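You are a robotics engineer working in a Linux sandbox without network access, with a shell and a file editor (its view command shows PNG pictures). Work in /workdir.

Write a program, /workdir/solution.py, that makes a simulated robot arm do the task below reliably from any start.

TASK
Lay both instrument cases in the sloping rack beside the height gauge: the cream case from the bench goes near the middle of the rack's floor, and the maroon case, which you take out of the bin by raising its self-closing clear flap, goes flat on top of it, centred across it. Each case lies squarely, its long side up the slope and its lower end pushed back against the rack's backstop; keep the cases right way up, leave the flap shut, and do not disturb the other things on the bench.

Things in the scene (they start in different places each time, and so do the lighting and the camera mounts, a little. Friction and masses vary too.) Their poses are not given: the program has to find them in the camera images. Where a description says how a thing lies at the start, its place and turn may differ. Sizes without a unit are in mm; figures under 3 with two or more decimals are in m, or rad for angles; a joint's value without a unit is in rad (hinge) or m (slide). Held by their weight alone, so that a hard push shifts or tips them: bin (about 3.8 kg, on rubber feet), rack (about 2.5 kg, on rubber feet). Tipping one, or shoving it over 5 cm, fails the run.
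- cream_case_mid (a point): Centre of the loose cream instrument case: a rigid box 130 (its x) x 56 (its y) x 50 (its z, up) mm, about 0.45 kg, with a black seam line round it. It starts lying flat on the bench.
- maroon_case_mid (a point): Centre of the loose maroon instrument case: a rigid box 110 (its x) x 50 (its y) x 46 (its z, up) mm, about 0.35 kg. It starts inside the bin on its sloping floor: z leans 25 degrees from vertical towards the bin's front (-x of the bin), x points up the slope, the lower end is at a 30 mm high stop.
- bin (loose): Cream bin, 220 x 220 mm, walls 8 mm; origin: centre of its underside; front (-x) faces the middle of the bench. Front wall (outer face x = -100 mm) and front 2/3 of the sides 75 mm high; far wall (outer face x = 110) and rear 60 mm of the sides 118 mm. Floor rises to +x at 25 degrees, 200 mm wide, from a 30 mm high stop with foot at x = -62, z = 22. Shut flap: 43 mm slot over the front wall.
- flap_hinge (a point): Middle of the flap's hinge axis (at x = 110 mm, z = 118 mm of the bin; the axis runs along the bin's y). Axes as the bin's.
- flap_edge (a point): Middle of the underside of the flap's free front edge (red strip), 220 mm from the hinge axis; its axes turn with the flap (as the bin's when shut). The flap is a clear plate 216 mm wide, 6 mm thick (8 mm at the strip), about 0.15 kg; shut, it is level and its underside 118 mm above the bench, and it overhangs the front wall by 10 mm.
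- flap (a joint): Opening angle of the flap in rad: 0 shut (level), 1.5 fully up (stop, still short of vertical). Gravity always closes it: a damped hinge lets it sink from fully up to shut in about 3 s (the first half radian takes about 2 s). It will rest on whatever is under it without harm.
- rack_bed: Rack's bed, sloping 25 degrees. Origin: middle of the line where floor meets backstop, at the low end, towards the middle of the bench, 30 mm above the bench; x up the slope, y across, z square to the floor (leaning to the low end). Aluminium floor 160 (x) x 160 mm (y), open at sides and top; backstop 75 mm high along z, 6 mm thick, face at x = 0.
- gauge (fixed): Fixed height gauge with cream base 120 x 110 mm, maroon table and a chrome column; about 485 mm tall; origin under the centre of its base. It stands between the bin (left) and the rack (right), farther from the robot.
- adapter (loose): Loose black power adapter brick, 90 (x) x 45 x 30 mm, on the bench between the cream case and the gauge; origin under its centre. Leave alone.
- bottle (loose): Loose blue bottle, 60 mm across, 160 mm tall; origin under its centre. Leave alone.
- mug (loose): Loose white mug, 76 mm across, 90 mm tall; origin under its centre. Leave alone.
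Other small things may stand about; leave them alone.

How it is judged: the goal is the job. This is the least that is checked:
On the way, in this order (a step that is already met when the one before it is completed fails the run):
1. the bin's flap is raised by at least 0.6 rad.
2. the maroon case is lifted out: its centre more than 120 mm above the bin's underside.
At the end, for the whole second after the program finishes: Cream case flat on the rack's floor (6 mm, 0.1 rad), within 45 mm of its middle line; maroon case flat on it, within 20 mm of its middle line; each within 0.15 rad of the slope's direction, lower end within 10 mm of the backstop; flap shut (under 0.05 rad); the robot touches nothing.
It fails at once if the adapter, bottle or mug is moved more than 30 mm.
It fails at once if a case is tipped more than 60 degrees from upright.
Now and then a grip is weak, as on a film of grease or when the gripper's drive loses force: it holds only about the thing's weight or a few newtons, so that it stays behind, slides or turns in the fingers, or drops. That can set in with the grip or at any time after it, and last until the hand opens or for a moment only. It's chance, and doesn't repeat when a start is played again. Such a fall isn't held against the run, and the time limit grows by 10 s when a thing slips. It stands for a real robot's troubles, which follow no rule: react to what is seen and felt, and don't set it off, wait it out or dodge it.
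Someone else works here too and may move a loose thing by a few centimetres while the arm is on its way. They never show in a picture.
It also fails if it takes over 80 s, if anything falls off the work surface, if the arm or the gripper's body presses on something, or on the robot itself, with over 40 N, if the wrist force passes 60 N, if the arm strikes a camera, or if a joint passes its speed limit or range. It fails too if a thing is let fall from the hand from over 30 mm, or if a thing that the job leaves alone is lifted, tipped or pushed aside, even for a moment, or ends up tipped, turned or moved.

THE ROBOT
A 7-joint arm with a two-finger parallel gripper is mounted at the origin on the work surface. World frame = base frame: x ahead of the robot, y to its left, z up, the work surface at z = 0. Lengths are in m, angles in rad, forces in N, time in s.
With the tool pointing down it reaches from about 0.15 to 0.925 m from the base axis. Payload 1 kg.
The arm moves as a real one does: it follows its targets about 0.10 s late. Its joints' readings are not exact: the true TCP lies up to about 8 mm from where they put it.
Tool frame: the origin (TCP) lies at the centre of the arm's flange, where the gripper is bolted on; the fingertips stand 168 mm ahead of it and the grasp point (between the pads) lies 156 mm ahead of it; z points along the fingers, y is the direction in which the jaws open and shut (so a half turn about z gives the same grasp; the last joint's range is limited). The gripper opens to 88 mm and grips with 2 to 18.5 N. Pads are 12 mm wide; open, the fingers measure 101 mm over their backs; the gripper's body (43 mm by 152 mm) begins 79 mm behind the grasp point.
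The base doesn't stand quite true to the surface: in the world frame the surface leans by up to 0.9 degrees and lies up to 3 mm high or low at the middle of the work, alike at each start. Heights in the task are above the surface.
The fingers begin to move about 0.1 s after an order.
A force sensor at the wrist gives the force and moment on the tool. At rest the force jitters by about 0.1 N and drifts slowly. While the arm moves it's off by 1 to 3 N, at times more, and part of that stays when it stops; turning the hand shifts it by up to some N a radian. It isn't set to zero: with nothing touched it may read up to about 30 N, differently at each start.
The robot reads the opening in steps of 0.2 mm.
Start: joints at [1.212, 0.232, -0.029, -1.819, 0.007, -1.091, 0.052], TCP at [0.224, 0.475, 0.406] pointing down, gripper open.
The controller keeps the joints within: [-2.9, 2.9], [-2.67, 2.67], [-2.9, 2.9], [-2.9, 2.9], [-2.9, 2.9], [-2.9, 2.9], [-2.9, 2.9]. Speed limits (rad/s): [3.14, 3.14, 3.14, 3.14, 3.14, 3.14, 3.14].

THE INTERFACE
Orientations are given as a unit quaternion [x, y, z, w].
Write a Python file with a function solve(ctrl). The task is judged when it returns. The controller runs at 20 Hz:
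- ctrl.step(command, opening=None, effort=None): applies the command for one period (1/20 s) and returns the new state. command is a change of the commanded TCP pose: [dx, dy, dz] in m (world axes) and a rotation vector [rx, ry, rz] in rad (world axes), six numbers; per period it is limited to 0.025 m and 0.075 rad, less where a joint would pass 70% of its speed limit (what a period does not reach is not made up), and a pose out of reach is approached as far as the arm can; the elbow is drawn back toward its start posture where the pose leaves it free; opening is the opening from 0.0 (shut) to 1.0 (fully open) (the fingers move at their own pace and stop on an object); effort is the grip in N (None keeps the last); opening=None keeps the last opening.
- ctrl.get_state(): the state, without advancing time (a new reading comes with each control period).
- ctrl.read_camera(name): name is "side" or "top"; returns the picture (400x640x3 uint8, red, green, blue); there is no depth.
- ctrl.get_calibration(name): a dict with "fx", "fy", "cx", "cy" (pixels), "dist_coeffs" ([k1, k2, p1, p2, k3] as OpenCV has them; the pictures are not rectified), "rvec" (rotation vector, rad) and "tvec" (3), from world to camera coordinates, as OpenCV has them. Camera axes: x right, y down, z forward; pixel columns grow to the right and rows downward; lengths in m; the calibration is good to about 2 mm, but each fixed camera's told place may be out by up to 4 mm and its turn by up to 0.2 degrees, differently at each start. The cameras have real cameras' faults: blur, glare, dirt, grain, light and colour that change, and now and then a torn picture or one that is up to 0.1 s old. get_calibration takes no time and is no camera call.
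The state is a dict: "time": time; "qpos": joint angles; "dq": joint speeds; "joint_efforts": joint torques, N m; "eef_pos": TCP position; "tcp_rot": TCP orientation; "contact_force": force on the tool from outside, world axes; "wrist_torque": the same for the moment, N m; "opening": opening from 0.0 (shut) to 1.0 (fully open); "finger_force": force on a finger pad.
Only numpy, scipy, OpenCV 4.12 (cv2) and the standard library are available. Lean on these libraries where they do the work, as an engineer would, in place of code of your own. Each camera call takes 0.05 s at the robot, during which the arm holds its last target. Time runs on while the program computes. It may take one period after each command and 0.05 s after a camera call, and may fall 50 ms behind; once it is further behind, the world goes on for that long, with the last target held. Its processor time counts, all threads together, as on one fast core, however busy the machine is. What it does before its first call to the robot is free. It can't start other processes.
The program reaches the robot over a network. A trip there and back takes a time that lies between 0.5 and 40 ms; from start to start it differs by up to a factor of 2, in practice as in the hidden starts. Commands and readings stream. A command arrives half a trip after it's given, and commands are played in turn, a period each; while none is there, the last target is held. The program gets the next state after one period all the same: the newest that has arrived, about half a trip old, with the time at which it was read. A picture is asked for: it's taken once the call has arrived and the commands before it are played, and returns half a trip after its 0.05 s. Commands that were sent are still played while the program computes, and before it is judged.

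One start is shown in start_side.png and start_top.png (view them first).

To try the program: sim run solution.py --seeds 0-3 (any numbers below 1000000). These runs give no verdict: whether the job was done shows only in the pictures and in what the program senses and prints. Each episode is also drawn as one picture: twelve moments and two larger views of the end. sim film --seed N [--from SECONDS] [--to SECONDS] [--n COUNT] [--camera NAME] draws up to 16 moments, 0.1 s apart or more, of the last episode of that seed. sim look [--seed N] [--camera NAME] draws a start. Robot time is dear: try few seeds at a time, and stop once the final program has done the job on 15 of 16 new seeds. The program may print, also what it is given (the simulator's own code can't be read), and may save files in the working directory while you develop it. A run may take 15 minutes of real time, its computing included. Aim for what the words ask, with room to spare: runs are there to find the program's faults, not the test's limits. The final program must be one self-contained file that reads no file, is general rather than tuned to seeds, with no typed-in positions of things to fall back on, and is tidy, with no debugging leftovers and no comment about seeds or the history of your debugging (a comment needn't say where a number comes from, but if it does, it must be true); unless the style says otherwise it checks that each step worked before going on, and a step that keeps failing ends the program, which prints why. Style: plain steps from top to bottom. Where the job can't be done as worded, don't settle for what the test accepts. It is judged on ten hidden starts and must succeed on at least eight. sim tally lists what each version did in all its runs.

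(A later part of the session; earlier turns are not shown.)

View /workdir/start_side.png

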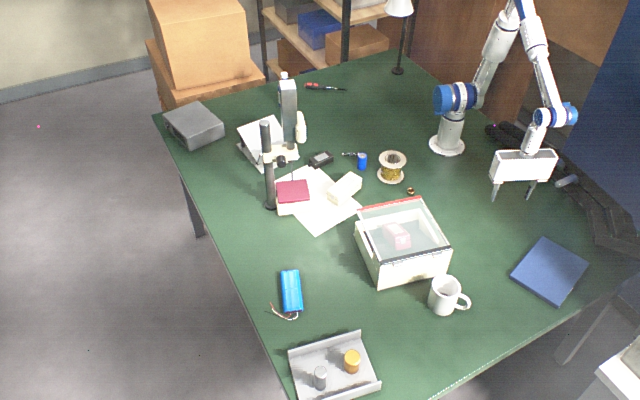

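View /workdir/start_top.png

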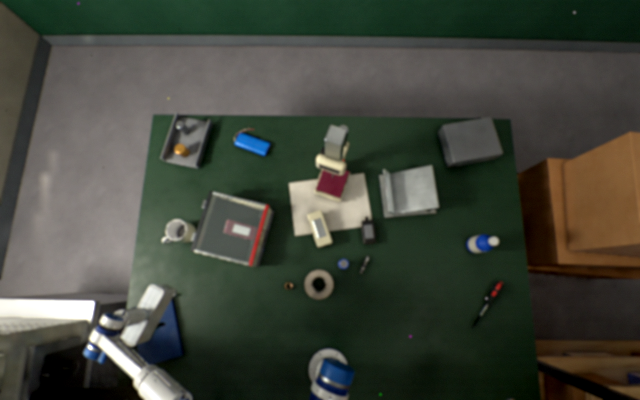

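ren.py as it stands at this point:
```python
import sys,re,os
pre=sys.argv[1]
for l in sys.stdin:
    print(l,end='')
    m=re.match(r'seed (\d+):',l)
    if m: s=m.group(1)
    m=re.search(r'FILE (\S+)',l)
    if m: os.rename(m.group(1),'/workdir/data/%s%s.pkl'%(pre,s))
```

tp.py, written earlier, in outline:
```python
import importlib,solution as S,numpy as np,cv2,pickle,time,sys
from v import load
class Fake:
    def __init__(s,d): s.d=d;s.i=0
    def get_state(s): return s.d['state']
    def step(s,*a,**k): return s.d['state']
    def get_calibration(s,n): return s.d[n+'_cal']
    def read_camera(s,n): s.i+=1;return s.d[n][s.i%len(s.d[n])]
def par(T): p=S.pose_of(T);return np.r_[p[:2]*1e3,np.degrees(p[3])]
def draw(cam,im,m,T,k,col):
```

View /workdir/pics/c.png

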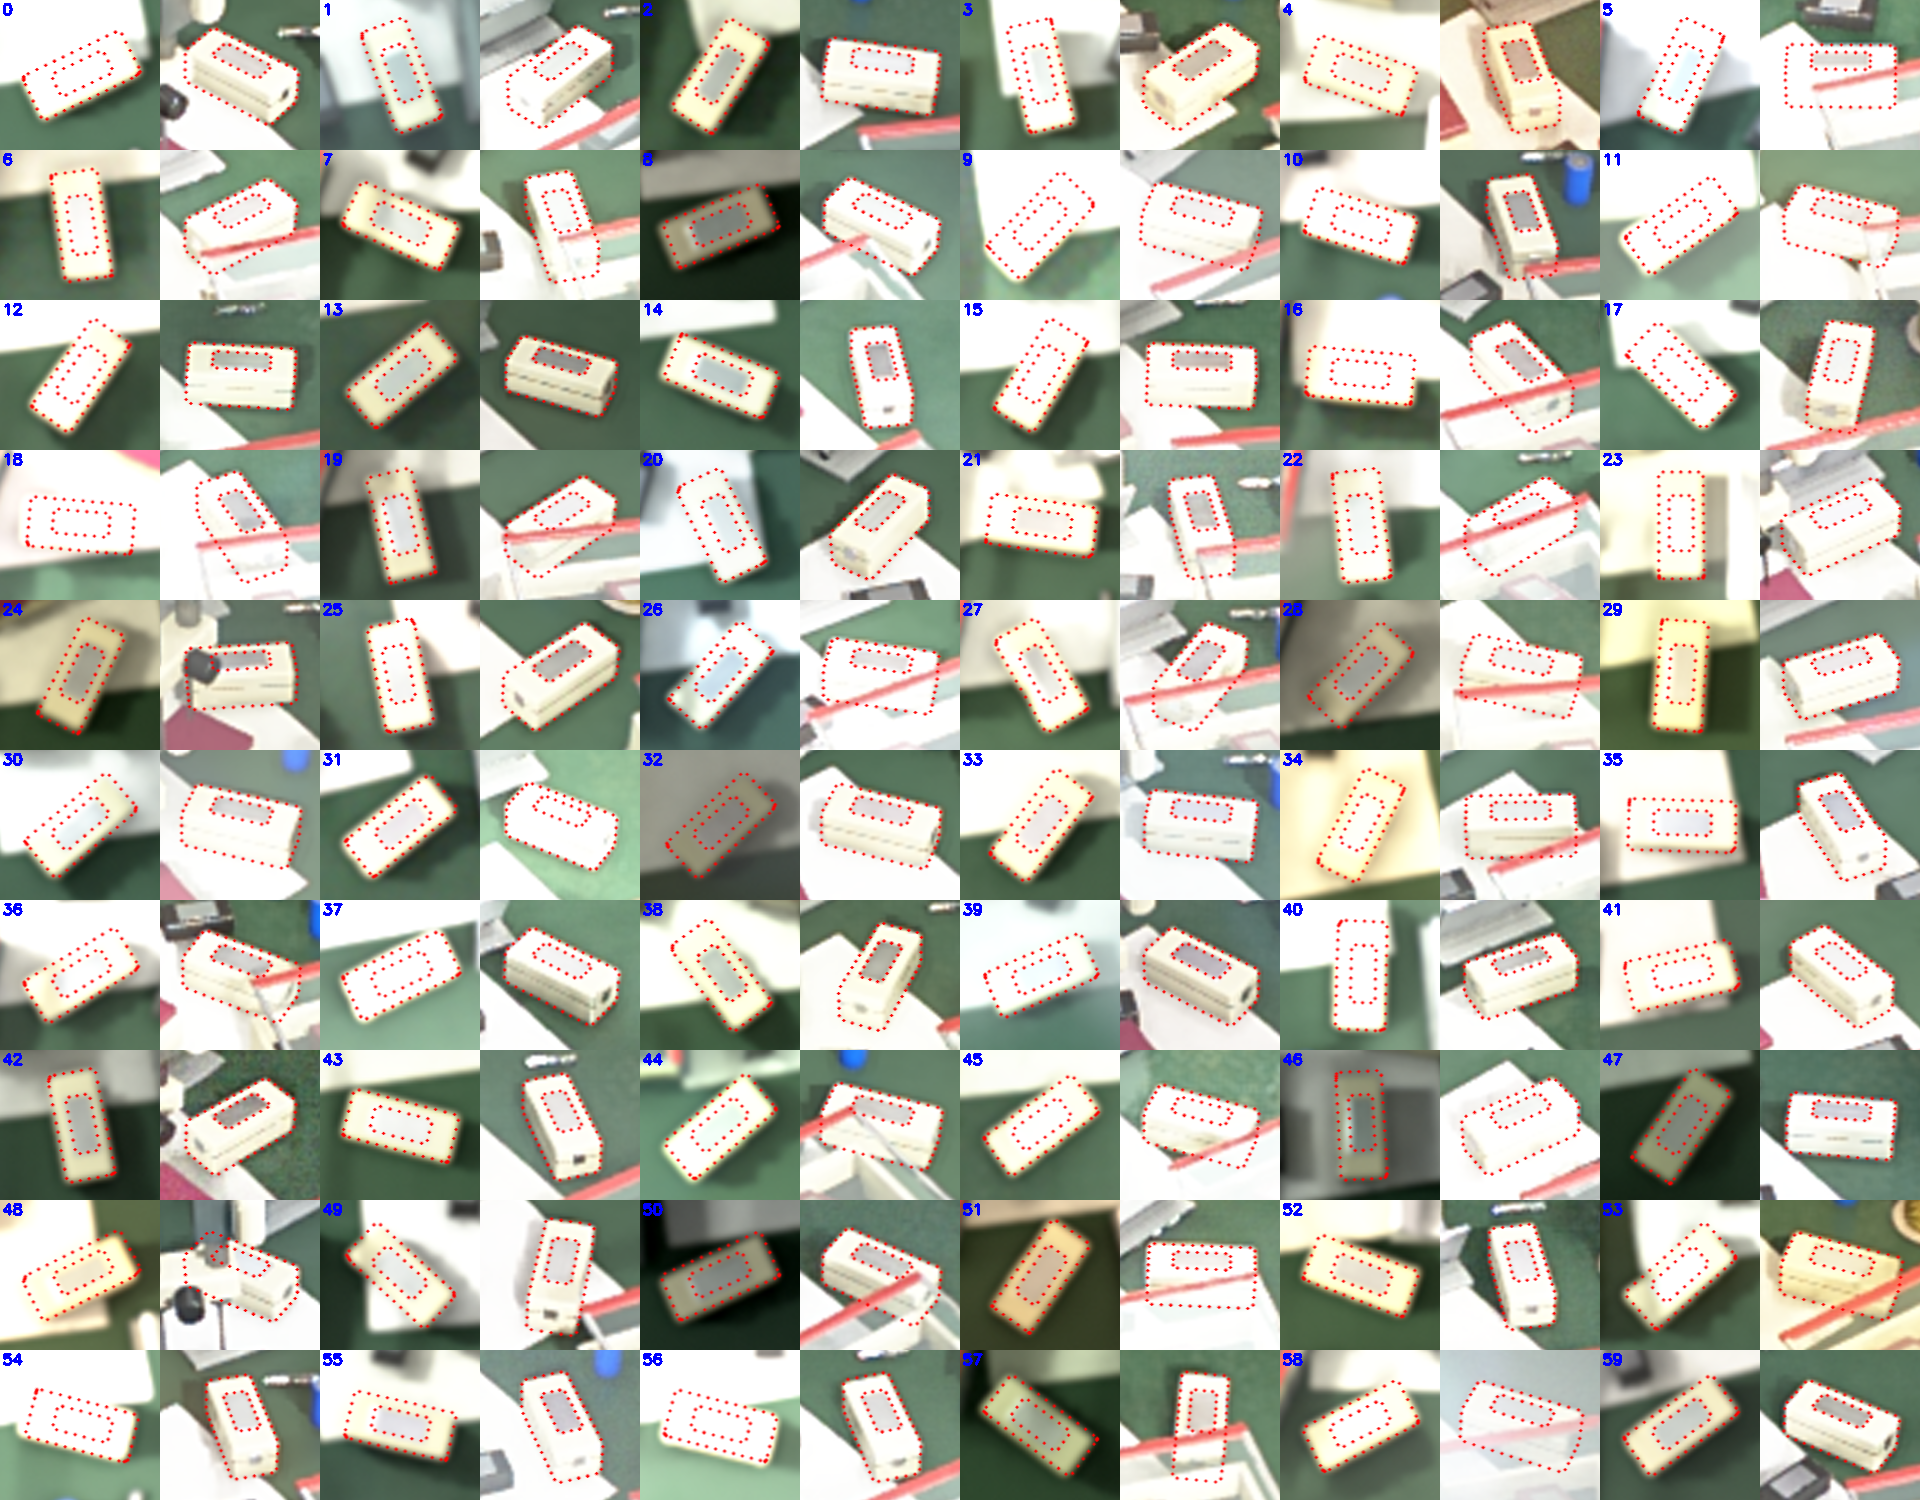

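```bash
cd /workdir; cat > mkdbg.py <<'E'
import sys
src=open('solution.py').read()
extra=open(sys.argv[1]).read() if len(sys.argv)>1 else ''
open('dbg.py','w').write(src+'''
import pickle,uuid,traceback,sys
_solve=solve
def HOOK(rec,k): return k
'''+extra+'''
class Rec:
    def __init__(s,c): s.c=c;s.log=[];s.pics=[];s.ev=[];s.last=c.get_state()
    def get_state(s): return s.c.get_state()
    def get_calibration(s,n): return s.c.get_calibration(n)
    def read_camera(s,n):
        p=s.c.read_camera(n);s.pics.append((len(s.log),n,p));return p
    def step(s,cmd,**k):
        f=sys._getframe(1);st=[]
        while f and f.f_code.co_name!='solve': st.append((f.f_code.co_name,f.f_lineno));f=f.f_back
        s.st=st;k=HOOK(s,k)
        r=s.c.step(cmd,**k);s.last=r;s.log.append(dict(r,cmd=np.array(cmd),st=st,pose=SC[0].arm.pose.copy(),off=SC[0].arm.offset.copy(),**{'k_'+a:b for a,b in k.items()}));return r
SC=[]
_init=Scene.__init__
def init(s,c,a): _init(s,c,a);SC[:]=[s]
Scene.__init__=init
_look=Scene.look
def look(s,*a,**k):
    v=_look(s,*a,**k);s.ctrl.ev.append(dict(i=len(s.ctrl.log),off=s.arm.offset.copy(),bin=s.bin,rack=s.rack,gauge=s.gauge,cream=s.cream.frame,maroon=s.maroon.frame,cc=[c.centre.copy() for c in s.cameras]));return v
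Scene.look=look
def solve(c):
    r=Rec(c)
    try: _solve(r)
    except Exception: traceback.print_exc(file=sys.stdout)
    finally:
        print('offsets',[(round(r.log[e['i']-1]['time'],1),(e['off']*1e3).round().astype(int).tolist()) for e in r.ev])
        f='/workdir/data/tmp_%s.pkl'%uuid.uuid4().hex[:8]
        pickle.dump(dict(log=r.log,pics=r.pics,ev=r.ev,cal={n:c.get_calibration(n) for n in('top','side')}),open(f,'wb'));print('FILE',f)
''')
E
cat > lg.py <<'E'
import pickle,sys,numpy as np
np.set_printoptions(precision=1,suppress=True,linewidth=200)
d=pickle.load(open(f'data/run{sys.argv[1]}.pkl','rb'));L=d['log']
if len(sys.argv)>2:
    a,b=map(float,sys.argv[2:4])
    for s in L:
        if a<=s['time']<=b: print('%.2f'%s['time'],s['st'][1:3],s['pose'][:3]*1e3,s['contact_force'],s['wrist_torque']*100,'%.1f %.1f'%(s['opening']*88,s['finger_force']))
else:
    import itertools
    for k,g in itertools.groupby(L,key=lambda s:tuple(s['st'][2:])):
        g=list(g);F=np.array([s['contact_force'] for s in g]);i=np.linalg.norm(F-F[0],axis=1).argmax()
        print('%5.2f-%5.2f'%(g[0]['time'],g[-1]['time']),g[0]['st'][1][0],k[:2],g[-1]['pose'][:3]*1e3,'dF',F[i]-F[0],'gap %.1f %.1f'%(g[-1]['opening']*88,g[-1]['finger_force']),'q7 %.2f'%g[-1]['qpos'][6])
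E
python3 mkdbg.py; sim run dbg.py --seeds 13 | python3 ren.py run; python3 lg.py 13
```

```text
seed 13: stopped at 70.85 s: the program stopped with an error, or used up its computing time (70.85 s, 6.17 s of it while the program computed)
  peaks (forces smoothed over 0.04 s; joint_speed as a share of its limit): {'wrist_N': 21.7, 'joint_speed': 0.7}; upsets: ['cream_case was moved 32 mm at 3.3 s']
  printed:
    Traceback (most recent call last):
      File "/workdir/dbg.py", line 850, in solve
        pickle.dump(dict(log=r.log,pics=r.pics,ev=r.ev,cal={n:c.get_calibration(n) for n in('top','side')}),open(f,'wb'));print('FILE',f)
        ~~~~~~~~~~~^^^^^^^^^^^^^^^^^^^^^^^^^^^^^^^^^^^^^^^^^^^^^^^^^^^^^^^^^^^^^^^^^^^^^^^^^^^^^^^^^^^^^^^^^^^^^^^^^^^^^^
    OSError: [Errno 27] File too large
    the cream case has been moved
    12.5 s: the case slipped out of the fingers
    cream case: 2 mm from the backstop, 6 mm across, turned -0.00 rad
    37.2 s: the hand ran into something
    49.2 s: the hand ran into something
    58.4 s: the hand ran into something
    66.5 s: the hand ran into something
    stopped: could not lay the maroon case in 4 tries
    offsets [(5.2, [0, 0, 0]), (7.5, [2, -6, 5]), (9.6, [2, -6, 5]), (15.5, [2, -6, 5]), (18.9, [2, -6, 5]), (24.3, [2, -6, 5]), (32.9, [6, 2, 10]), (35.7, [-6, -1, 0]), (42.8, [1, 3, 8]), (45.9, [-5, -1, 10]), (52.3, [-3, 4, 9]), (55.5, [-5, -1, 13]), (61.7, [0, 4, 9]), (64.8, [-4, 0, 9]), (69.9, [-2, 0, 6])]
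seed 13 drawn, picture: /workdir/pics/film_62_13.png
1 run
Traceback (most recent call last):
  File "/workdir/lg.py", line 3, in <module>
    d=pickle.load(open(f'data/run{sys.argv[1]}.pkl','rb'));L=d['log']
                  ~~~~^^^^^^^^^^^^^^^^^^^^^^^^^^^^^^^^^^^
FileNotFoundError: [Errno 2] No such file or directory: 'data/run13.pkl'
```

View /workdir/pics/film_62_13.png

```bash
cd /workdir; ls -la data/tmp*; rm data/tmp*; sim film --seed 13 --from 30 --to 38 --n 16;  sim film --seed 13 --from 9 --to 14 --n 12
```

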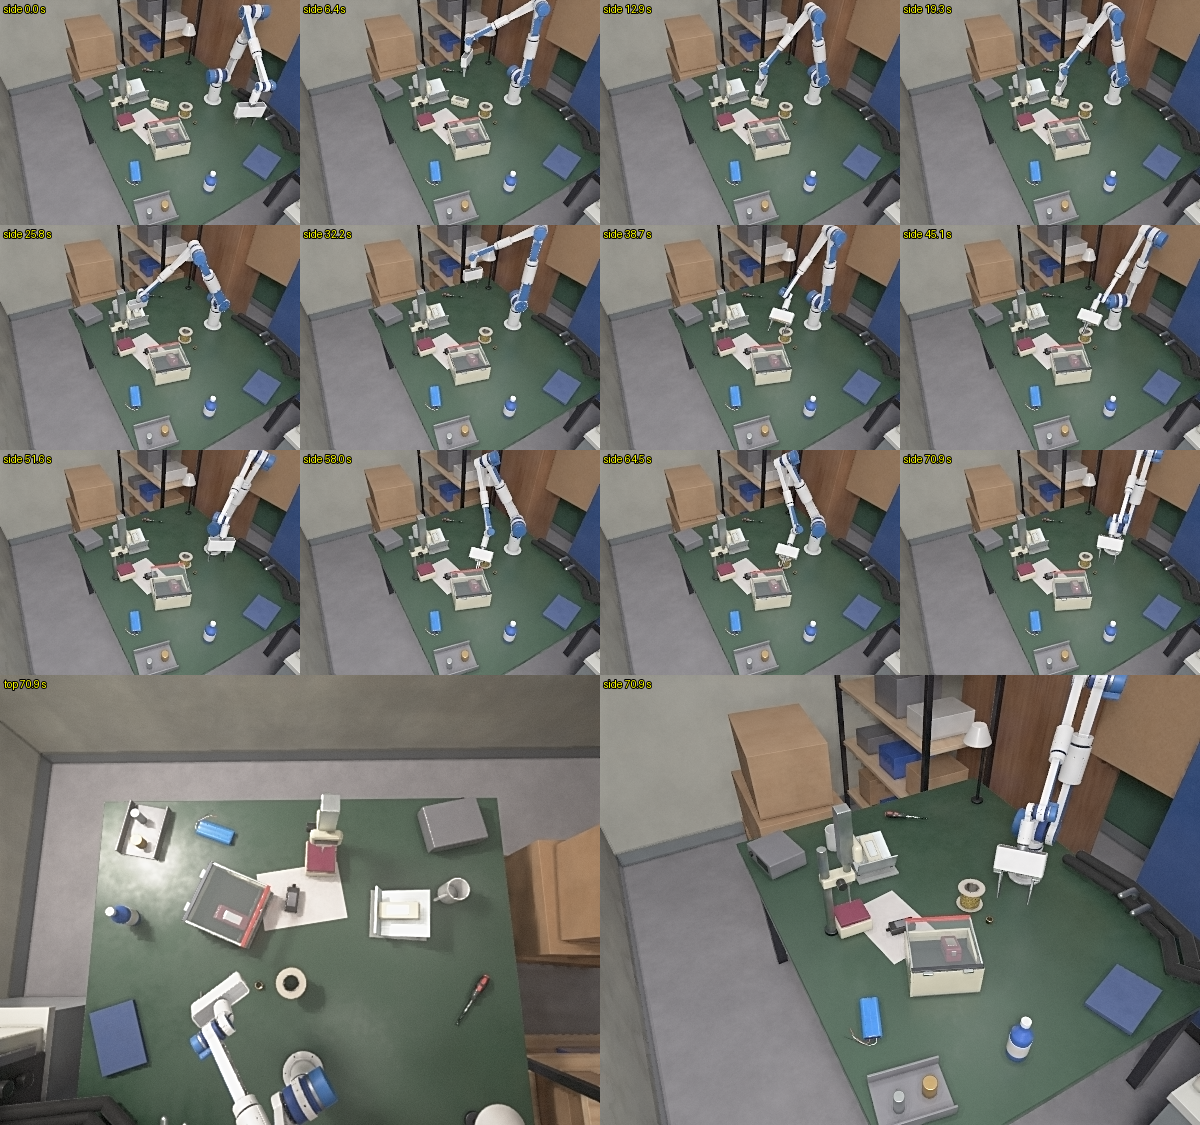

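```text
-rw-r--r-- 1 agent agent 67108864 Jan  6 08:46 data/tmp_a3fb8c48.pkl
picture: /workdir/pics/part_0_13.png
picture: /workdir/pics/part_1_13.png
```

View /workdir/pics/part_0_13.png

View /workdir/pics/part_1_13.png

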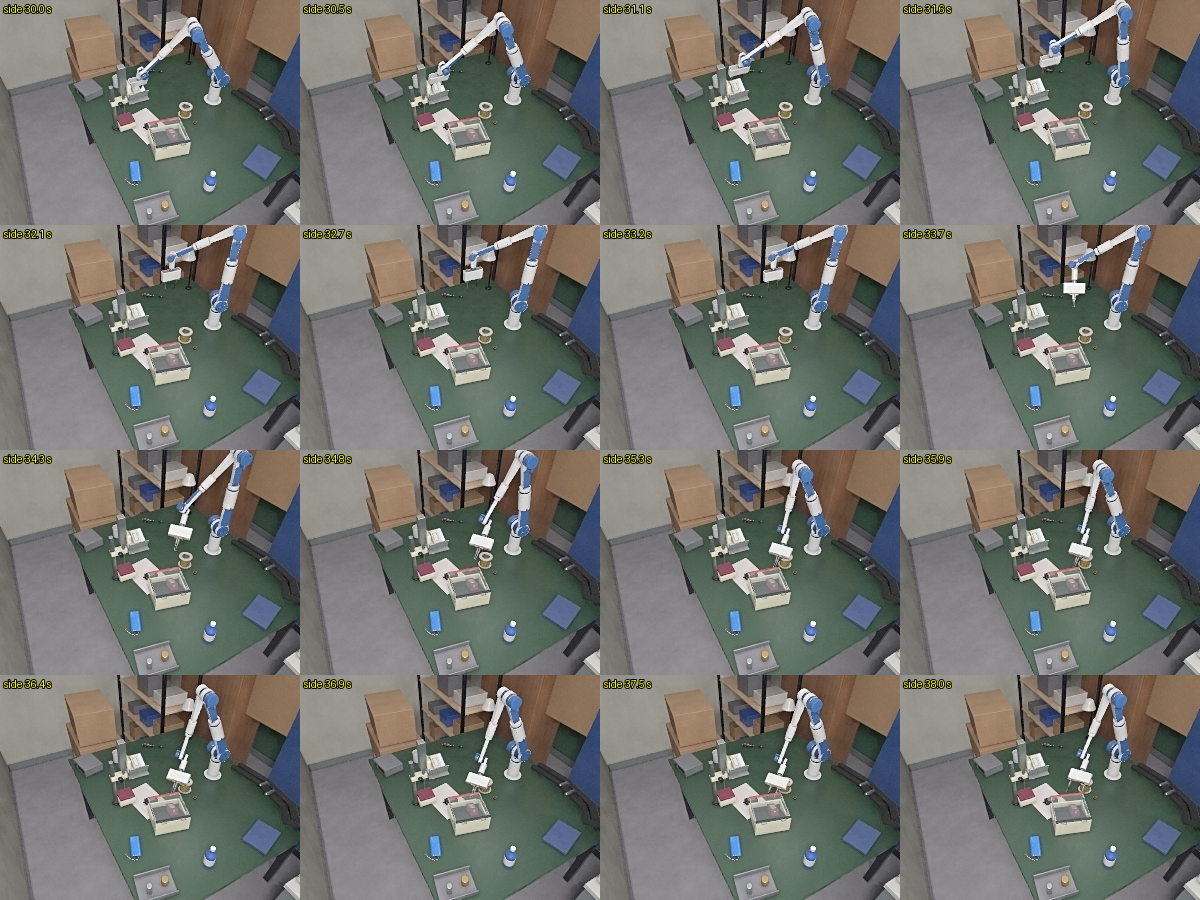

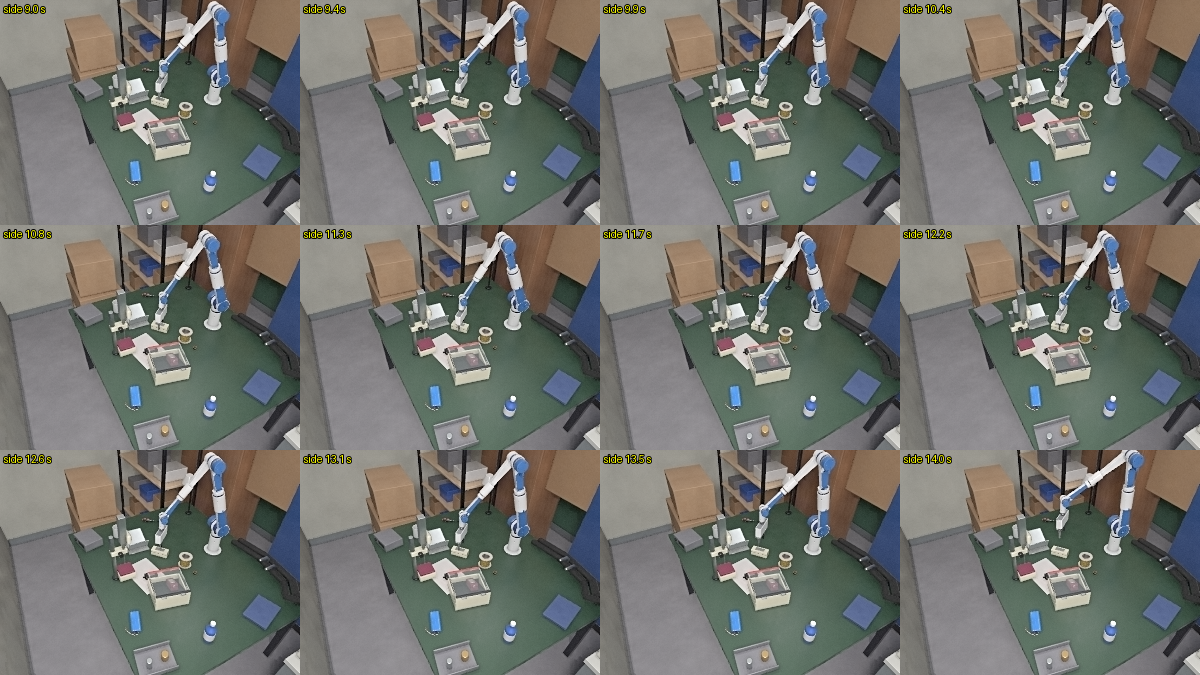

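```bash
cd /workdir; python3 - <<'E'
s=open('mkdbg.py').read()
s=s.replace("        pickle.dump(dict(log=r.log,pics=r.pics,","        B={}\n        for i,n,p in r.pics: B.setdefault((i,n),[]).append(p)\n        pickle.dump(dict(log=r.log,pics={k:v[0] if len(v)==1 else (sum(x.astype(np.uint16) for x in v)//len(v)).astype(np.uint8) for k,v in B.items()},")
open('mkdbg.py','w').write(s)
E
cat > x_stop.py <<'E'
def HOOK(rec,k):
    if any(n=='relocate' for n,_ in rec.st) and SC[0].cream.frame[2,3]>.05: raise Failure('debug stop')
    return k
E
python3 mkdbg.py x_stop.py; sim run dbg.py --seeds 13 | python3 ren.py run; python3 lg.py 13
```

```text
seed 13: ran (29.92 s, 1.14 s of it while the program computed)
  peaks (forces smoothed over 0.04 s; joint_speed as a share of its limit): {'wrist_N': 12.24, 'joint_speed': 0.55}; upsets: ['cream_case was moved 32 mm at 3.3 s']
  printed:
    the cream case has been moved
    cream case: -1 mm from the backstop, 6 mm across, turned -0.00 rad
    27.6 s: the hand ran into something
    stopped: debug stop
    offsets [(5.2, [0, 0, 0]), (7.5, [2, -6, 5]), (9.5, [2, -6, 5]), (14.9, [2, -6, 5]), (23.5, [6, 2, 9]), (26.2, [-5, -1, 1])]
    FILE /workdir/data/tmp_a3267147.pkl
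seed 13 drawn, picture: /workdir/pics/film_63_13.png
1 run
 0.05- 0.20 wait (('photograph', 477), ('survey', 499)) [224.4 474.7 249.6] dF [ 0.2  0.1 -0.1] gap 88.0 0.0 q7 0.05
 1.96- 4.66 move (('travel', 634), ('pick_up', 672)) [ 418.5 -124.9  101.6] dF [ 2.9  0.2 -0.3] gap 80.0 0.0 q7 0.46
 4.71- 4.86 wait (('photograph', 477), ('look', 484)) [ 418.5 -124.9  101. ] dF [0.4 0.4 0.1] gap 80.0 0.0 q7 0.46
 5.22- 5.22 wait (('look', 485), ('look', 844)) [ 418.5 -124.9  101. ] dF [0. 0. 0.] gap 80.0 0.0 q7 0.47
 5.27- 6.77 move (('travel', 634), ('stand_back', 641)) [ 220.7 -299.4  250. ] dF [-1.5 -2.5 -0.5] gap 80.0 0.0 q7 0.08
 6.82- 6.97 wait (('photograph', 477), ('look', 484)) [ 220. -300.  250.] dF [-0.3  0.5 -0.4] gap 80.0 0.0 q7 0.06
 7.53- 7.53 wait (('look', 485), ('look', 844)) [ 220. -300.  250.] dF [0. 0. 0.] gap 80.0 0.0 q7 0.06
 7.58- 8.98 move (('travel', 634), ('pick_up', 672)) [ 401.5 -152.4  101.6] dF [-2.   1.1 -1.2] gap 80.0 0.0 q7 0.56
 9.03- 9.18 wait (('photograph', 477), ('look', 484)) [ 401.5 -152.4  101. ] dF [-0.4 -0.3  1. ] gap 80.0 0.0 q7 0.56
 9.54- 9.54 wait (('look', 485), ('look', 844)) [ 401.5 -152.4  101. ] dF [0. 0. 0.] gap 80.0 0.0 q7 0.56
 9.59-10.04 move (('pick_up', 683), ('shelve', 794)) [ 401.5 -152.4   76.2] dF [0.2 0.3 1.5] gap 80.0 0.0 q7 0.56
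10.09-11.24 move (('pick_up', 684), ('shelve', 794)) [ 401.5 -152.4   31.1] dF [-0.7 -0.2  1. ] gap 80.0 0.0 q7 0.55
11.29-11.84 wait (('jaws', 391), ('close_on', 659)) [ 401.5 -152.4   31. ] dF [-0.1 -0.1  4.4] gap 55.9 18.5 q7 0.55
11.89-12.64 move (('pick_up', 686), ('shelve', 794)) [ 401.5 -152.4   90.8] dF [ -0.1  -0.9 -11.1] gap 55.9 18.5 q7 0.57
12.69-14.39 move (('travel', 634), ('lay_in_rack', 754)) [ 526.4 -320.2  143.6] dF [ 0.  -0.1 -3.4] gap 55.9 18.5 q7 1.59
14.44-14.59 wait (('photograph', 477), ('look', 484)) [ 526.4 -320.2  143. ] dF [ 0.8 -0.1  0.5] gap 55.9 18.5 q7 1.60
14.95-14.95 wait (('look', 485), ('look', 844)) [ 526.4 -320.2  143. ] dF [0. 0. 0.] gap 55.9 18.5 q7 1.60
15.00-15.30 move (('lay_in_rack', 760), ('shelve', 795)) [ 526.4 -320.3  143. ] dF [-0.5 -0.2  0.2] gap 55.9 18.5 q7 1.60
15.35-16.30 move (('lay_in_rack', 761), ('shelve', 795)) [ 525.2 -337.5  106. ] dF [ 0.9 -0.5 -0.1] gap 55.9 18.5 q7 1.62
16.35-16.50 wait (('lay_in_rack', 762), ('shelve', 795)) [ 525.2 -337.5  105.9] dF [0.2 0.2 0.5] gap 55.9 18.5 q7 1.62
16.55-17.45 touch (('lay_in_rack', 763), ('shelve', 795)) [ 524.7 -345.1   89.5] dF [-1.7  5.9 11.5] gap 55.9 18.5 q7 1.62
17.50-17.50 stop (('touch', 427), ('lay_in_rack', 763)) [ 524.7 -345.5   88.6] dF [0. 0. 0.] gap 55.9 18.5 q7 1.62
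17.55-17.85 move (('lay_in_rack', 765), ('shelve', 795)) [ 524.9 -343.1   93.8] dF [  1.3  -5.9 -10.8] gap 55.9 18.5 q7 1.62
17.90-18.05 wait (('lay_in_rack', 766), ('shelve', 795)) [ 524.9 -343.    93.9] dF [ 0.1 -0.3  0. ] gap 55.9 18.5 q7 1.62
18.10-19.05 touch (('lay_in_rack', 767), ('shelve', 795)) [ 526.  -325.9   85.9] dF [ 0.8 -5.9  2.5] gap 55.9 18.4 q7 1.66
19.10-19.10 stop (('touch', 427), ('lay_in_rack', 767)) [ 526.1 -324.9   85.4] dF [0. 0. 0.] gap 55.9 18.4 q7 1.66
19.15-19.45 move (('lay_in_rack', 769), ('shelve', 795)) [ 525.6 -330.8   88.5] dF [-0.5 -0.5  0.8] gap 55.9 18.5 q7 1.65
19.50-19.85 touch (('lay_in_rack', 770), ('shelve', 795)) [ 525.4 -333.8   82.2] dF [-1.8  8.5 13.9] gap 55.9 18.5 q7 1.65
19.90-19.90 stop (('touch', 427), ('lay_in_rack', 770)) [ 525.4 -334.2   81.3] dF [0. 0. 0.] gap 55.9 18.5 q7 1.65
19.95-20.40 wait (('jaws', 391), ('lay_in_rack', 772)) [ 527.3 -331.7   85.2] dF [ 1.2 -1.9 -3.5] gap 80.0 0.0 q7 1.65
20.45-21.15 move (('lay_in_rack', 773), ('shelve', 795)) [ 529.2 -304.4  143.8] dF [-0.3 -1.3 -0.4] gap 80.0 0.0 q7 1.64
21.20-22.70 move (('travel', 634), ('stand_back', 641)) [ 221. -300.  250.] dF [ 2.  -1.2 -0.2] gap 80.0 0.0 q7 0.84
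22.75-22.90 wait (('photograph', 477), ('look', 484)) [ 220. -300.  250.] dF [ 0.1 -0.3  0.7] gap 80.0 0.0 q7 0.81
23.46-23.46 wait (('look', 485), ('look', 844)) [ 220. -300.  250.] dF [0. 0. 0.] gap 80.0 0.0 q7 0.81
23.56-25.61 move (('travel', 634), ('take_from_bin', 712)) [441.6 100.8 107.2] dF [-1.5 -3.8 -1. ] gap 0.4 0.0 q7 0.13
25.66-25.81 wait (('photograph', 477), ('look', 484)) [441.6 100.8 106.6] dF [-0.1  0.5  1. ] gap 0.4 0.0 q7 0.11
26.17-26.17 wait (('look', 485), ('look', 844)) [441.6 100.8 106.6] dF [0. 0. 0.] gap 0.4 0.0 q7 0.12
26.22-27.57 move (('take_from_bin', 721), ('shelve', 794)) [484.  146.7 102.6] dF [-5.1 -9.  -0.7] gap 0.4 5.1 q7 0.21
27.62-27.62 stop (('move', 414), ('take_from_bin', 721)) [484.1 146.8 102.6] dF [0. 0. 0.] gap 0.4 4.7 q7 0.21
27.67-27.92 wait (('jaws', 391), ('shelve', 800)) [481.8 142.1  99.8] dF [ 5.3 -7.9 -0.3] gap 29.7 3.7 q7 0.22
27.97-28.62 move (('shelve', 801),) [439.8 111.8 129.7] dF [-4.4  8.2  0.9] gap 88.0 0.3 q7 0.28
```

```bash
cd /workdir; python3 lg.py 13 26.9 28.0 | cut -c1-6,40-; python3 lg.py 13 11.2 12.7| cut -c1-6,40-; python3 lg.py 13 16.5 20.3| cut -c1-6,40-; cat > t10.py <<'E'
import pickle,sys,numpy as np,cv2,solution as S
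from tp import crop
np.set_printoptions(precision=2,suppress=True,linewidth=200)
d=pickle.load(open(f'data/run{sys.argv[1]}.pkl','rb'));L=d['log']
if len(sys.argv)>2:
  for s in L[::3]:
    if 23<s['time']<26: print(s['time'],s['qpos'],s['pose'])
class C:
    def __init__(s,st): s.st=st
    def get_state(s): return s.st
    def get_calibration(s,n): return d['cal'][n]
rows=[]
for e in d['ev']:
    c=C(L[e['i']-1]);arm=S.Arm(c);arm.offset=e['off'];sc=S.Scene(c,arm);r=[]
    for cam,cc in zip(sc.cameras,e['cc']):
        cam.centre=cc;p=d['pics'][e['i']-1,cam.name];T=arm.measured()
        r.append(crop(cam,p,[(S.HAND,T),(S.BIN,e['bin']),(S.RACK,e['rack']),(sc.cream.model,e['cream']),(sc.maroon.model,e['maroon'])],k=3,size=(310,400),at=S.apply(T,(0,0,.06))))
    rows.append(np.vstack(r))
while len(rows)%6: rows.append(rows[0]*0)
cv2.imwrite('pics/e.png',np.vstack([np.hstack(rows[i:i+6]) for i in range(0,len(rows),6)])[...,::-1])
E
python3 t10.py 13 q
```

View /workdir/pics/e.png

```text
26.92  721)] [459.7 112.4 106.4] [-0.4 11.4  3.4] [-42.5  16.1  15.4] 0.4 0.0
26.97  721)] [462.1 114.8 106.2] [-0.6 11.6  3.3] [-42.4  15.9  15.1] 0.4 0.0
27.02  721)] [464.5 117.2 106.1] [-0.9 11.6  3.4] [-41.2  16.   14.8] 0.4 0.0
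27.07  721)] [466.8 119.9 105.9] [-1.  11.5  3.6] [-42.3  14.9  15.7] 0.4 0.0
27.12  721)] [469.2 122.7 105.7] [-0.8 11.6  3.5] [-43.4  15.9  15.6] 0.4 0.0
27.17  721)] [471.4 125.6 105.4] [-1.2 11.4  4. ] [-41.5  15.   14.6] 0.4 0.0
27.22  721)] [473.7 128.8 105.1] [-0.7 10.9  3.2] [-42.4  16.1  15.2] 0.4 0.0
27.27  721)] [475.9 132.1 104.7] [-0.5 11.2  3.1] [-41.3  16.6  15.2] 0.4 0.0
27.32  721)] [478.  135.5 104.3] [-0.7 12.1  3.5] [-42.2  15.6  14.9] 0.4 0.0
27.37  721)] [480.  139.  103.8] [-1.3 11.3  3.5] [-44.9  17.5  13.8] 0.4 0.2
27.42  721)] [481.7 142.1 103.3] [-2.1  8.   3.1] [-74.   34.6  -5.7] 0.4 1.4
27.47  721)] [483.  144.6 103. ] [-2.2  8.6  2.7] [-71.4  33.4  -4.8] 0.4 1.4
27.52  721)] [483.7 146.  102.7] [-5.8  2.6  2.6] [-105.1   54.5  -26.9] 0.4 5.3
27.57  721)] [484.  146.7 102.6] [-5.5  2.8  2.8] [-104.1   52.5  -29. ] 0.4 5.1
27.62 84.1 146.8 102.6] [-4.9  4.1  2.6] [-97.4  51.3 -22.4] 0.4 4.7
27.67 81.8 142.1  99.8] [-1.8  9.3  2.6] [-61.6  29.5   4.9] 0.4 1.6
27.72 81.8 142.1  99.8] [-1.2 10.4  3.1] [-48.   20.1  10.9] 0.4 0.5
27.77 81.8 142.1  99.8] [0.6 5.8 3.7] [-75.   -3.8 -55.1] 4.6 2.7
27.82 81.8 142.1  99.8] [3.5 1.4 2.3] [-111.5   -1.8 -107.5] 11.9 4.1
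27.87 81.8 142.1  99.8] [2.9 1.7 2.7] [-109.1   -4.5 -104.6] 20.6 4.0
27.92 81.8 142.1  99.8] [3.8 3.1 2.3] [-103.4   -5.3  -98. ] 29.7 3.7
27.97 [481.8 142.1  99.8] [3.7 4.  2.4] [-98.9  -3.5 -89.8] 39.0 3.4
11.24  [ 401.5 -152.4   31.1] [-0.  13.4  3.7] [  9.2   5.7 -23.9] 80.0 0.0
11.29 401.5 -152.4   31. ] [ 0.  13.5  3.7] [  8.4   6.6 -25.2] 80.0 0.0
11.34 401.5 -152.4   31. ] [-0.  13.2  3.7] [ 10.5   7.  -25.4] 80.0 0.0
11.39 401.5 -152.4   31. ] [-0.  13.3  3.5] [  9.7   7.3 -24.9] 75.8 0.0
11.44 401.5 -152.4   31. ] [-0.1 13.4  3.8] [  9.3   7.9 -24.1] 68.5 0.0
11.49 401.5 -152.4   31. ] [-2.3 12.6  4. ] [ -6.8  32.9 -23.9] 59.8 0.5
11.54 401.5 -152.4   31. ] [ 0.6 13.9  6.3] [ 15.3   6.3 -24.3] 55.9 18.5
11.59 401.5 -152.4   31. ] [ 0.1 13.4  6.6] [  1.4  12.4 -25.3] 55.9 18.5
11.64 401.5 -152.4   31. ] [ 0.3 13.6  6.8] [  4.4  11.8 -24.6] 55.9 18.5
11.69 401.5 -152.4   31. ] [ 0.2 13.4  6.9] [  1.2  14.3 -25.5] 55.9 18.5
11.74 401.5 -152.4   31. ] [ 0.1 13.3  7.3] [  1.1  13.5 -25.7] 55.9 18.5
11.79 401.5 -152.4   31. ] [ 0.3 13.3  7.6] [  1.8  13.  -24.6] 55.9 18.5
11.84 401.5 -152.4   31. ] [-0.1 13.4  8.1] [  4.   16.2 -25.1] 55.9 18.5
11.89  [ 401.5 -152.4   31. ] [ 0.  13.5  8.5] [  7.2  19.1 -24.4] 55.9 18.5
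11.94  [ 401.5 -152.4   31.2] [ 0.1 13.1  5.1] [  0.3  13.9 -24.6] 55.9 18.5
11.99  [ 401.5 -152.4   32.2] [ 0.7 12.6 -1.8] [  6.3   0.6 -25. ] 55.9 18.5
12.04  [ 401.5 -152.4   34.4] [-0.1 12.6 -2.6] [ 10.8   7.  -24.8] 55.9 18.5
12.09  [ 401.5 -152.4   38.2] [-0.3 12.9 -2.2] [ 10.3   6.8 -25.4] 55.9 18.5
12.14  [ 401.5 -152.4   43.2] [-0.4 13.1 -2. ] [ 11.4  12.9 -24.7] 55.9 18.5
12.19  [ 401.5 -152.4   49. ] [-0.1 13.6 -1.4] [ 13.6  12.1 -24.9] 55.9 18.5
12.24  [ 401.5 -152.4   55. ] [-0.6 13.6 -1.3] [ 10.6   9.  -24.3] 55.9 18.5
12.29  [ 401.5 -152.4   61. ] [-0.6 13.1 -0.9] [ 10.5   7.3 -23.5] 55.9 18.5
12.34  [ 401.5 -152.4   67. ] [-0.1 13.5 -1.8] [ 10.2   6.8 -24.8] 55.9 18.5
12.39  [ 401.5 -152.4   73. ] [-0.6 13.2 -1. ] [ 10.    7.1 -24.3] 55.9 18.5
12.44  [ 401.5 -152.4   78.8] [-0.2 13.6 -1.6] [  9.7   7.  -25. ] 55.9 18.5
12.49  [ 401.5 -152.4   83.8] [ 0.5 13.4 -0.8] [ 11.2   9.4 -25.9] 55.9 18.5
12.54  [ 401.5 -152.4   87.6] [-0.5 13.  -0.5] [ 11.1   9.1 -24.6] 55.9 18.5
12.59  [ 401.5 -152.4   89.8] [-0.1 13.1 -1.1] [ 10.8   8.5 -24.6] 55.9 18.5
12.64  [ 401.5 -152.4   90.8] [ 0.2 13.  -1.1] [ 10.5   8.1 -24.4] 55.9 18.5
12.69 [ 401.5 -152.4   91. ] [-0.  13.  -0.9] [ 10.9   7.3 -25.3] 55.9 18.5
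16.50 62)] [ 525.2 -337.5  105.9] [ 0.3 13.2 -1.1] [77.4 -4.6  1.1] 55.9 18.5
16.55 763)] [ 525.2 -337.5  105.9] [-0.1 13.3 -1.2] [78.  -2.1 -0.2] 55.9 18.5
16.60 763)] [ 525.2 -338.   105. ] [ 0.1 13.4 -1.1] [77.8 -5.5  0.8] 55.9 18.5
16.65 763)] [ 525.2 -338.4  104. ] [ 0.5 13.4 -0.8] [77.9 -6.6  0.6] 55.9 18.5
16.70 763)] [ 525.1 -338.8  103.1] [ 0.8 13.2 -1.1] [77.3 -5.1  0.2] 55.9 18.5
16.75 763)] [ 525.1 -339.2  102.2] [ 0.6 12.9 -1.3] [77.8 -4.6  0.3] 55.9 18.5
16.80 763)] [ 525.1 -339.6  101.3] [ 0.6 13.6 -1.5] [77.6 -4.3  1. ] 55.9 18.5
16.85 763)] [ 525.  -340.1  100.4] [ 0.1 13.5 -1.3] [77.6 -3.9  0.6] 55.9 18.5
16.90 763)] [ 525.  -340.5   99.5] [ 0.7 13.  -0.8] [78.4 -4.3  1.5] 55.9 18.5
16.95 763)] [ 525.  -340.9   98.6] [ 0.9 12.8 -1.1] [78.4 -5.4  0.8] 55.9 18.5
17.00 763)] [ 524.9 -341.3   97.7] [ 0.3 13.2 -1.2] [79.  -5.5  1.1] 55.9 18.5
17.05 763)] [ 524.9 -341.8   96.8] [ 0.6 13.4 -1.6] [77.5 -4.4  1.3] 55.9 18.5
17.10 763)] [ 524.9 -342.2   95.9] [ 0.  13.4 -1.6] [77.5 -4.6  0.1] 55.9 18.5
17.15 763)] [ 524.9 -342.6   95. ] [-0.  13.3 -1.6] [77.7 -4.6  1.4] 55.9 18.5
17.20 763)] [ 524.8 -343.    94.1] [-0.1 13.4 -0.9] [78.8 -5.   2. ] 55.9 18.5
17.25 763)] [ 524.8 -343.4   93.2] [-0.3 13.6 -1. ] [78.8 -4.1  2.6] 55.9 18.5
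17.30 763)] [ 524.8 -343.9   92.3] [ 0.1 13.5 -1.4] [79.1 -3.7  0.6] 55.9 18.5
17.35 763)] [ 524.7 -344.3   91.4] [ 0.7 13.3 -1.2] [78.  -4.8  2.5] 55.9 18.5
17.40 763)] [ 524.7 -344.7   90.5] [-0.1 16.4  4. ] [86.6 15.4 -9.9] 55.9 18.5
17.45 763)] [ 524.7 -345.1   89.5] [-1.8 19.2 10.3] [ 85.4  52.2 -27. ] 55.9 18.5
17.50  524.7 -345.5   88.6] [-1.3 19.6 11.4] [ 83.   59.1 -30.2] 55.9 18.5
17.55 65)] [ 524.8 -344.3   91.2] [-1.1 18.5  9.1] [ 85.9  50.  -26.1] 55.9 18.5
17.60 65)] [ 524.8 -344.2   91.3] [-0.4 16.3  5.5] [ 77.1  27.4 -13.6] 55.9 18.5
17.65 65)] [ 524.8 -344.1   91.6] [ 0.3 15.3  4.4] [70.6  7.5 -6.2] 55.9 18.5
17.70 65)] [ 524.8 -343.8   92.2] [ 0.9 13.9  0.8] [71.6 -7.1  3.2] 55.9 18.5
17.75 65)] [ 524.8 -343.5   92.9] [ 0.2 12.7 -1.2] [76.4 -2.7  1.1] 55.9 18.5
17.80 65)] [ 524.9 -343.2   93.5] [ 0.2 12.6 -1.7] [78.5 -4.   0.8] 55.9 18.5
17.85 65)] [ 524.9 -343.1   93.8] [-0.7 13.  -1.2] [78.3 -2.4  1.6] 55.9 18.5
17.90 66)] [ 524.9 -343.    93.9] [-0.2 13.2 -1.2] [77.  -4.3  2.2] 55.9 18.5
17.95 66)] [ 524.9 -343.    93.9] [-0.2 13.1 -1.2] [77.5 -4.6  1.1] 55.9 18.5
18.00 66)] [ 524.9 -343.    93.9] [-0.2 13.2 -1.2] [77.9 -3.9  1.3] 55.9 18.5
18.05 66)] [ 524.9 -343.    93.9] [-0.  12.9 -1.1] [77.7 -4.6  1.9] 55.9 18.5
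18.10 767)] [ 524.9 -343.    93.9] [ 0.1 13.1 -1.3] [77.7 -5.   2.3] 55.9 18.5
18.15 767)] [ 524.9 -342.1   93.5] [ 0.2 12.8 -1.1] [75.  -4.4  1.6] 55.9 18.5
18.20 767)] [ 525.  -341.2   93.1] [-0.2 12.6 -1.4] [76.  -4.4  2.6] 55.9 18.5
18.25 767)] [ 525.1 -340.3   92.6] [-0.1 12.8 -1.5] [75.2 -4.7  2.2] 55.9 18.5
18.30 767)] [ 525.1 -339.4   92.2] [ 0.2 13.2 -1.6] [77.5 -3.6  0.8] 55.9 18.5
18.35 767)] [ 525.2 -338.5   91.8] [ 0.2 13.9 -1.6] [77.5 -4.4  1.7] 55.9 18.5
18.40 767)] [ 525.2 -337.6   91.4] [-0.2 13.7 -1.5] [77.3 -4.   2.1] 55.9 18.5
18.45 767)] [ 525.3 -336.7   90.9] [ 0.3 13.3 -1.6] [76.1 -3.7  2. ] 55.9 18.5
18.50 767)] [ 525.4 -335.8   90.5] [ 0.4 12.7 -1.7] [76.3 -3.8  0.4] 55.9 18.5
18.55 767)] [ 525.4 -334.9   90.1] [ 0.3 13.1 -1.6] [77.5 -4.4  0.6] 55.9 18.5
18.60 767)] [ 525.5 -334.    89.7] [ 0.3 12.9 -1.8] [79.8 -4.8  1.7] 55.9 18.5
18.65 767)] [ 525.6 -333.1   89.3] [ 0.5 12.8 -1.3] [77.4 -5.2 -0.1] 55.9 18.5
18.70 767)] [ 525.6 -332.2   88.8] [ 0.5 12.9 -1.8] [77.4 -4.6 -0.4] 55.9 18.5
18.75 767)] [ 525.7 -331.3   88.4] [ 0.2 13.  -1.4] [75.6 -3.3  1. ] 55.9 18.5
18.80 767)] [ 525.7 -330.4   88. ] [ 0.2 12.7 -1. ] [77.7 -3.6  1.1] 55.9 18.5
18.85 767)] [ 525.8 -329.5   87.6] [ 0.1 11.7 -0.3] [51.8 -0.6  2.7] 55.9 18.4
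18.90 767)] [ 525.9 -328.6   87.1] [ 0.4 11.  -0.2] [42.2 -4.6  7.5] 55.9 18.4
18.95 767)] [ 525.9 -327.7   86.7] [ 0.6  9.9 -0.1] [19.6 -4.3 10.6] 55.9 18.4
19.00 767)] [ 526.  -326.8   86.3] [0.6 8.6 0.4] [-1.7 -6.2 12.9] 55.9 18.4
19.05 767)] [ 526.  -325.9   85.9] [0.9 7.2 1.2] [-26.8  -6.6  17. ] 55.9 18.4
19.10  526.1 -324.9   85.4] [1.  7.1 1.4] [-28.9  -7.8  18.3] 55.9 18.4
19.15 69)] [ 525.7 -329.9   88.1] [ 0.8 11.4 -0.7] [41.2 -9.3  9.1] 55.9 18.4
19.20 69)] [ 525.7 -330.    88.1] [ 0.  11.8 -0.5] [54.6  1.2  1.9] 55.9 18.4
19.25 69)] [ 525.7 -330.1   88.2] [ 0.  11.1  0. ] [35.7 -0.5  7.4] 55.9 18.4
19.30 69)] [ 525.6 -330.3   88.3] [ 0.3 10.9  0.2] [33.3 -4.1  6.5] 55.9 18.4
19.35 69)] [ 525.6 -330.5   88.4] [ 0.7 11.  -0.3] [34.  -6.4  6. ] 55.9 18.4
19.40 69)] [ 525.6 -330.7   88.5] [ 0.1 11.3 -0.6] [38.2 -4.   1.9] 55.9 18.5
19.45 69)] [ 525.6 -330.8   88.5] [-0.1 11.4 -0.7] [44.3 -1.8 -1. ] 55.9 18.5
19.50 770)] [ 525.6 -330.8   88.6] [ 0.1 11.8 -0.8] [46.8 -1.1 -1.5] 55.9 18.5
19.55 770)] [ 525.6 -331.2   87.6] [-0.3 12.4 -0.7] [55.6  2.8 -3.9] 55.9 18.5
19.60 770)] [ 525.5 -331.7   86.7] [ 0.  12.5 -1. ] [61.7 -0.8  1.7] 55.9 18.4
19.65 770)] [ 525.5 -332.1   85.8] [ 0.2 12.4 -0.8] [62.6 -2.8  2.9] 55.9 18.4
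19.70 770)] [ 525.5 -332.5   84.9] [ 0.2 12.6 -1.2] [67.7 -4.3  2.9] 55.9 18.4
19.75 770)] [ 525.5 -332.9   84. ] [ 0.  13.2 -0.3] [67.8 -4.1 -0.2] 55.9 18.5
19.80 770)] [ 525.4 -333.4   83.1] [-1.6 18.6 10.1] [ 84.7  58.7 -31.7] 55.9 18.5
19.85 770)] [ 525.4 -333.8   82.2] [-1.7 20.3 13.1] [ 84.5  71.3 -36.3] 55.9 18.5
19.90  525.4 -334.2   81.3] [-1.7 20.6 13. ] [ 89.2  75.  -38.3] 55.9 18.5
19.95 527.3 -331.7   85.2] [-0.4 15.4  3.9] [70.5 20.1 -8.8] 55.9 18.5
20.00 527.3 -331.7   85.2] [ 0.8 13.5  0.4] [71.9 -6.5  4.4] 55.9 18.5
20.05 527.3 -331.7   85.2] [-0.2 13.3  3.7] [36.3 -0.2  0.1] 59.8 0.0
20.10 527.3 -331.7   85.2] [ 0.2 12.9  3.5] [38.6 -3.3  0.6] 67.4 0.0
20.15 527.3 -331.7   85.2] [-0.1 13.2  3.6] [41.4 -3.4  1.6] 75.0 0.0
20.20 527.3 -331.7   85.2] [ 0.2 12.7  3.3] [38.8 -1.7  1. ] 78.2 0.0
20.25 527.3 -331.7   85.2] [ 0.1 12.9  3.4] [40.1 -1.7  1.5] 79.3 0.0
20.30 527.3 -331.7   85.2] [ 0.2 13.3  3.3] [39.9 -1.5  0.7] 79.7 0.0
23.5583 [-0.48 -0.02 -0.35 -2.12 -0.01 -1.05  0.81] [ 0.22 -0.29  0.25 -1.64 -0.  ]
23.7083 [-0.48 -0.02 -0.34 -2.12  0.01 -1.06  0.84] [ 0.23 -0.28  0.25 -1.67 -0.04]
23.8583 [-0.47 -0.02 -0.29 -2.12  0.13 -1.13  0.94] [ 0.26 -0.22  0.25 -1.79 -0.18]
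24.0083 [-0.45 -0.02 -0.25 -2.13  0.31 -1.16  1.06] [ 0.3  -0.16  0.25 -1.93 -0.35]
24.1583 [-0.43 -0.03 -0.21 -2.18  0.5  -1.13  1.14] [ 0.33 -0.1   0.25 -2.06 -0.5 ]
24.3083 [-0.4  -0.05 -0.17 -2.24  0.7  -1.07  1.18] [ 0.36 -0.05  0.24 -2.18 -0.64]
24.4583 [-0.37 -0.05 -0.14 -2.31  0.91 -0.97  1.17] [ 0.38 -0.01  0.24 -2.27 -0.76]
24.6083 [-0.33 -0.05 -0.11 -2.37  1.14 -0.88  1.1 ] [ 0.4   0.03  0.23 -2.36 -0.86]
24.7583 [-0.29 -0.02 -0.07 -2.43  1.38 -0.8   0.97] [ 0.42  0.06  0.22 -2.42 -0.94]
24.9083 [-0.26  0.02 -0.05 -2.48  1.62 -0.77  0.8 ] [ 0.43  0.08  0.22 -2.47 -1.  ]
25.0583 [-0.23  0.07 -0.03 -2.52  1.82 -0.77  0.64] [ 0.44  0.1   0.2  -2.5  -1.03]
25.2083 [-0.22  0.12 -0.03 -2.54  1.95 -0.79  0.52] [ 0.44  0.1   0.19 -2.52 -1.05]
25.3583 [-0.21  0.21 -0.04 -2.56  2.04 -0.85  0.38] [ 0.44  0.1   0.16 -2.52 -1.05]
25.5083 [-0.2   0.39 -0.07 -2.58  2.15 -0.96  0.19] [ 0.44  0.1   0.12 -2.52 -1.05]
25.6583 [-0.19  0.47 -0.09 -2.58  2.19 -1.02  0.12] [ 0.44  0.1   0.11 -2.52 -1.05]
25.8083 [-0.18  0.48 -0.1  -2.58  2.19 -1.03  0.11] [ 0.44  0.1   0.11 -2.52 -1.05]
```

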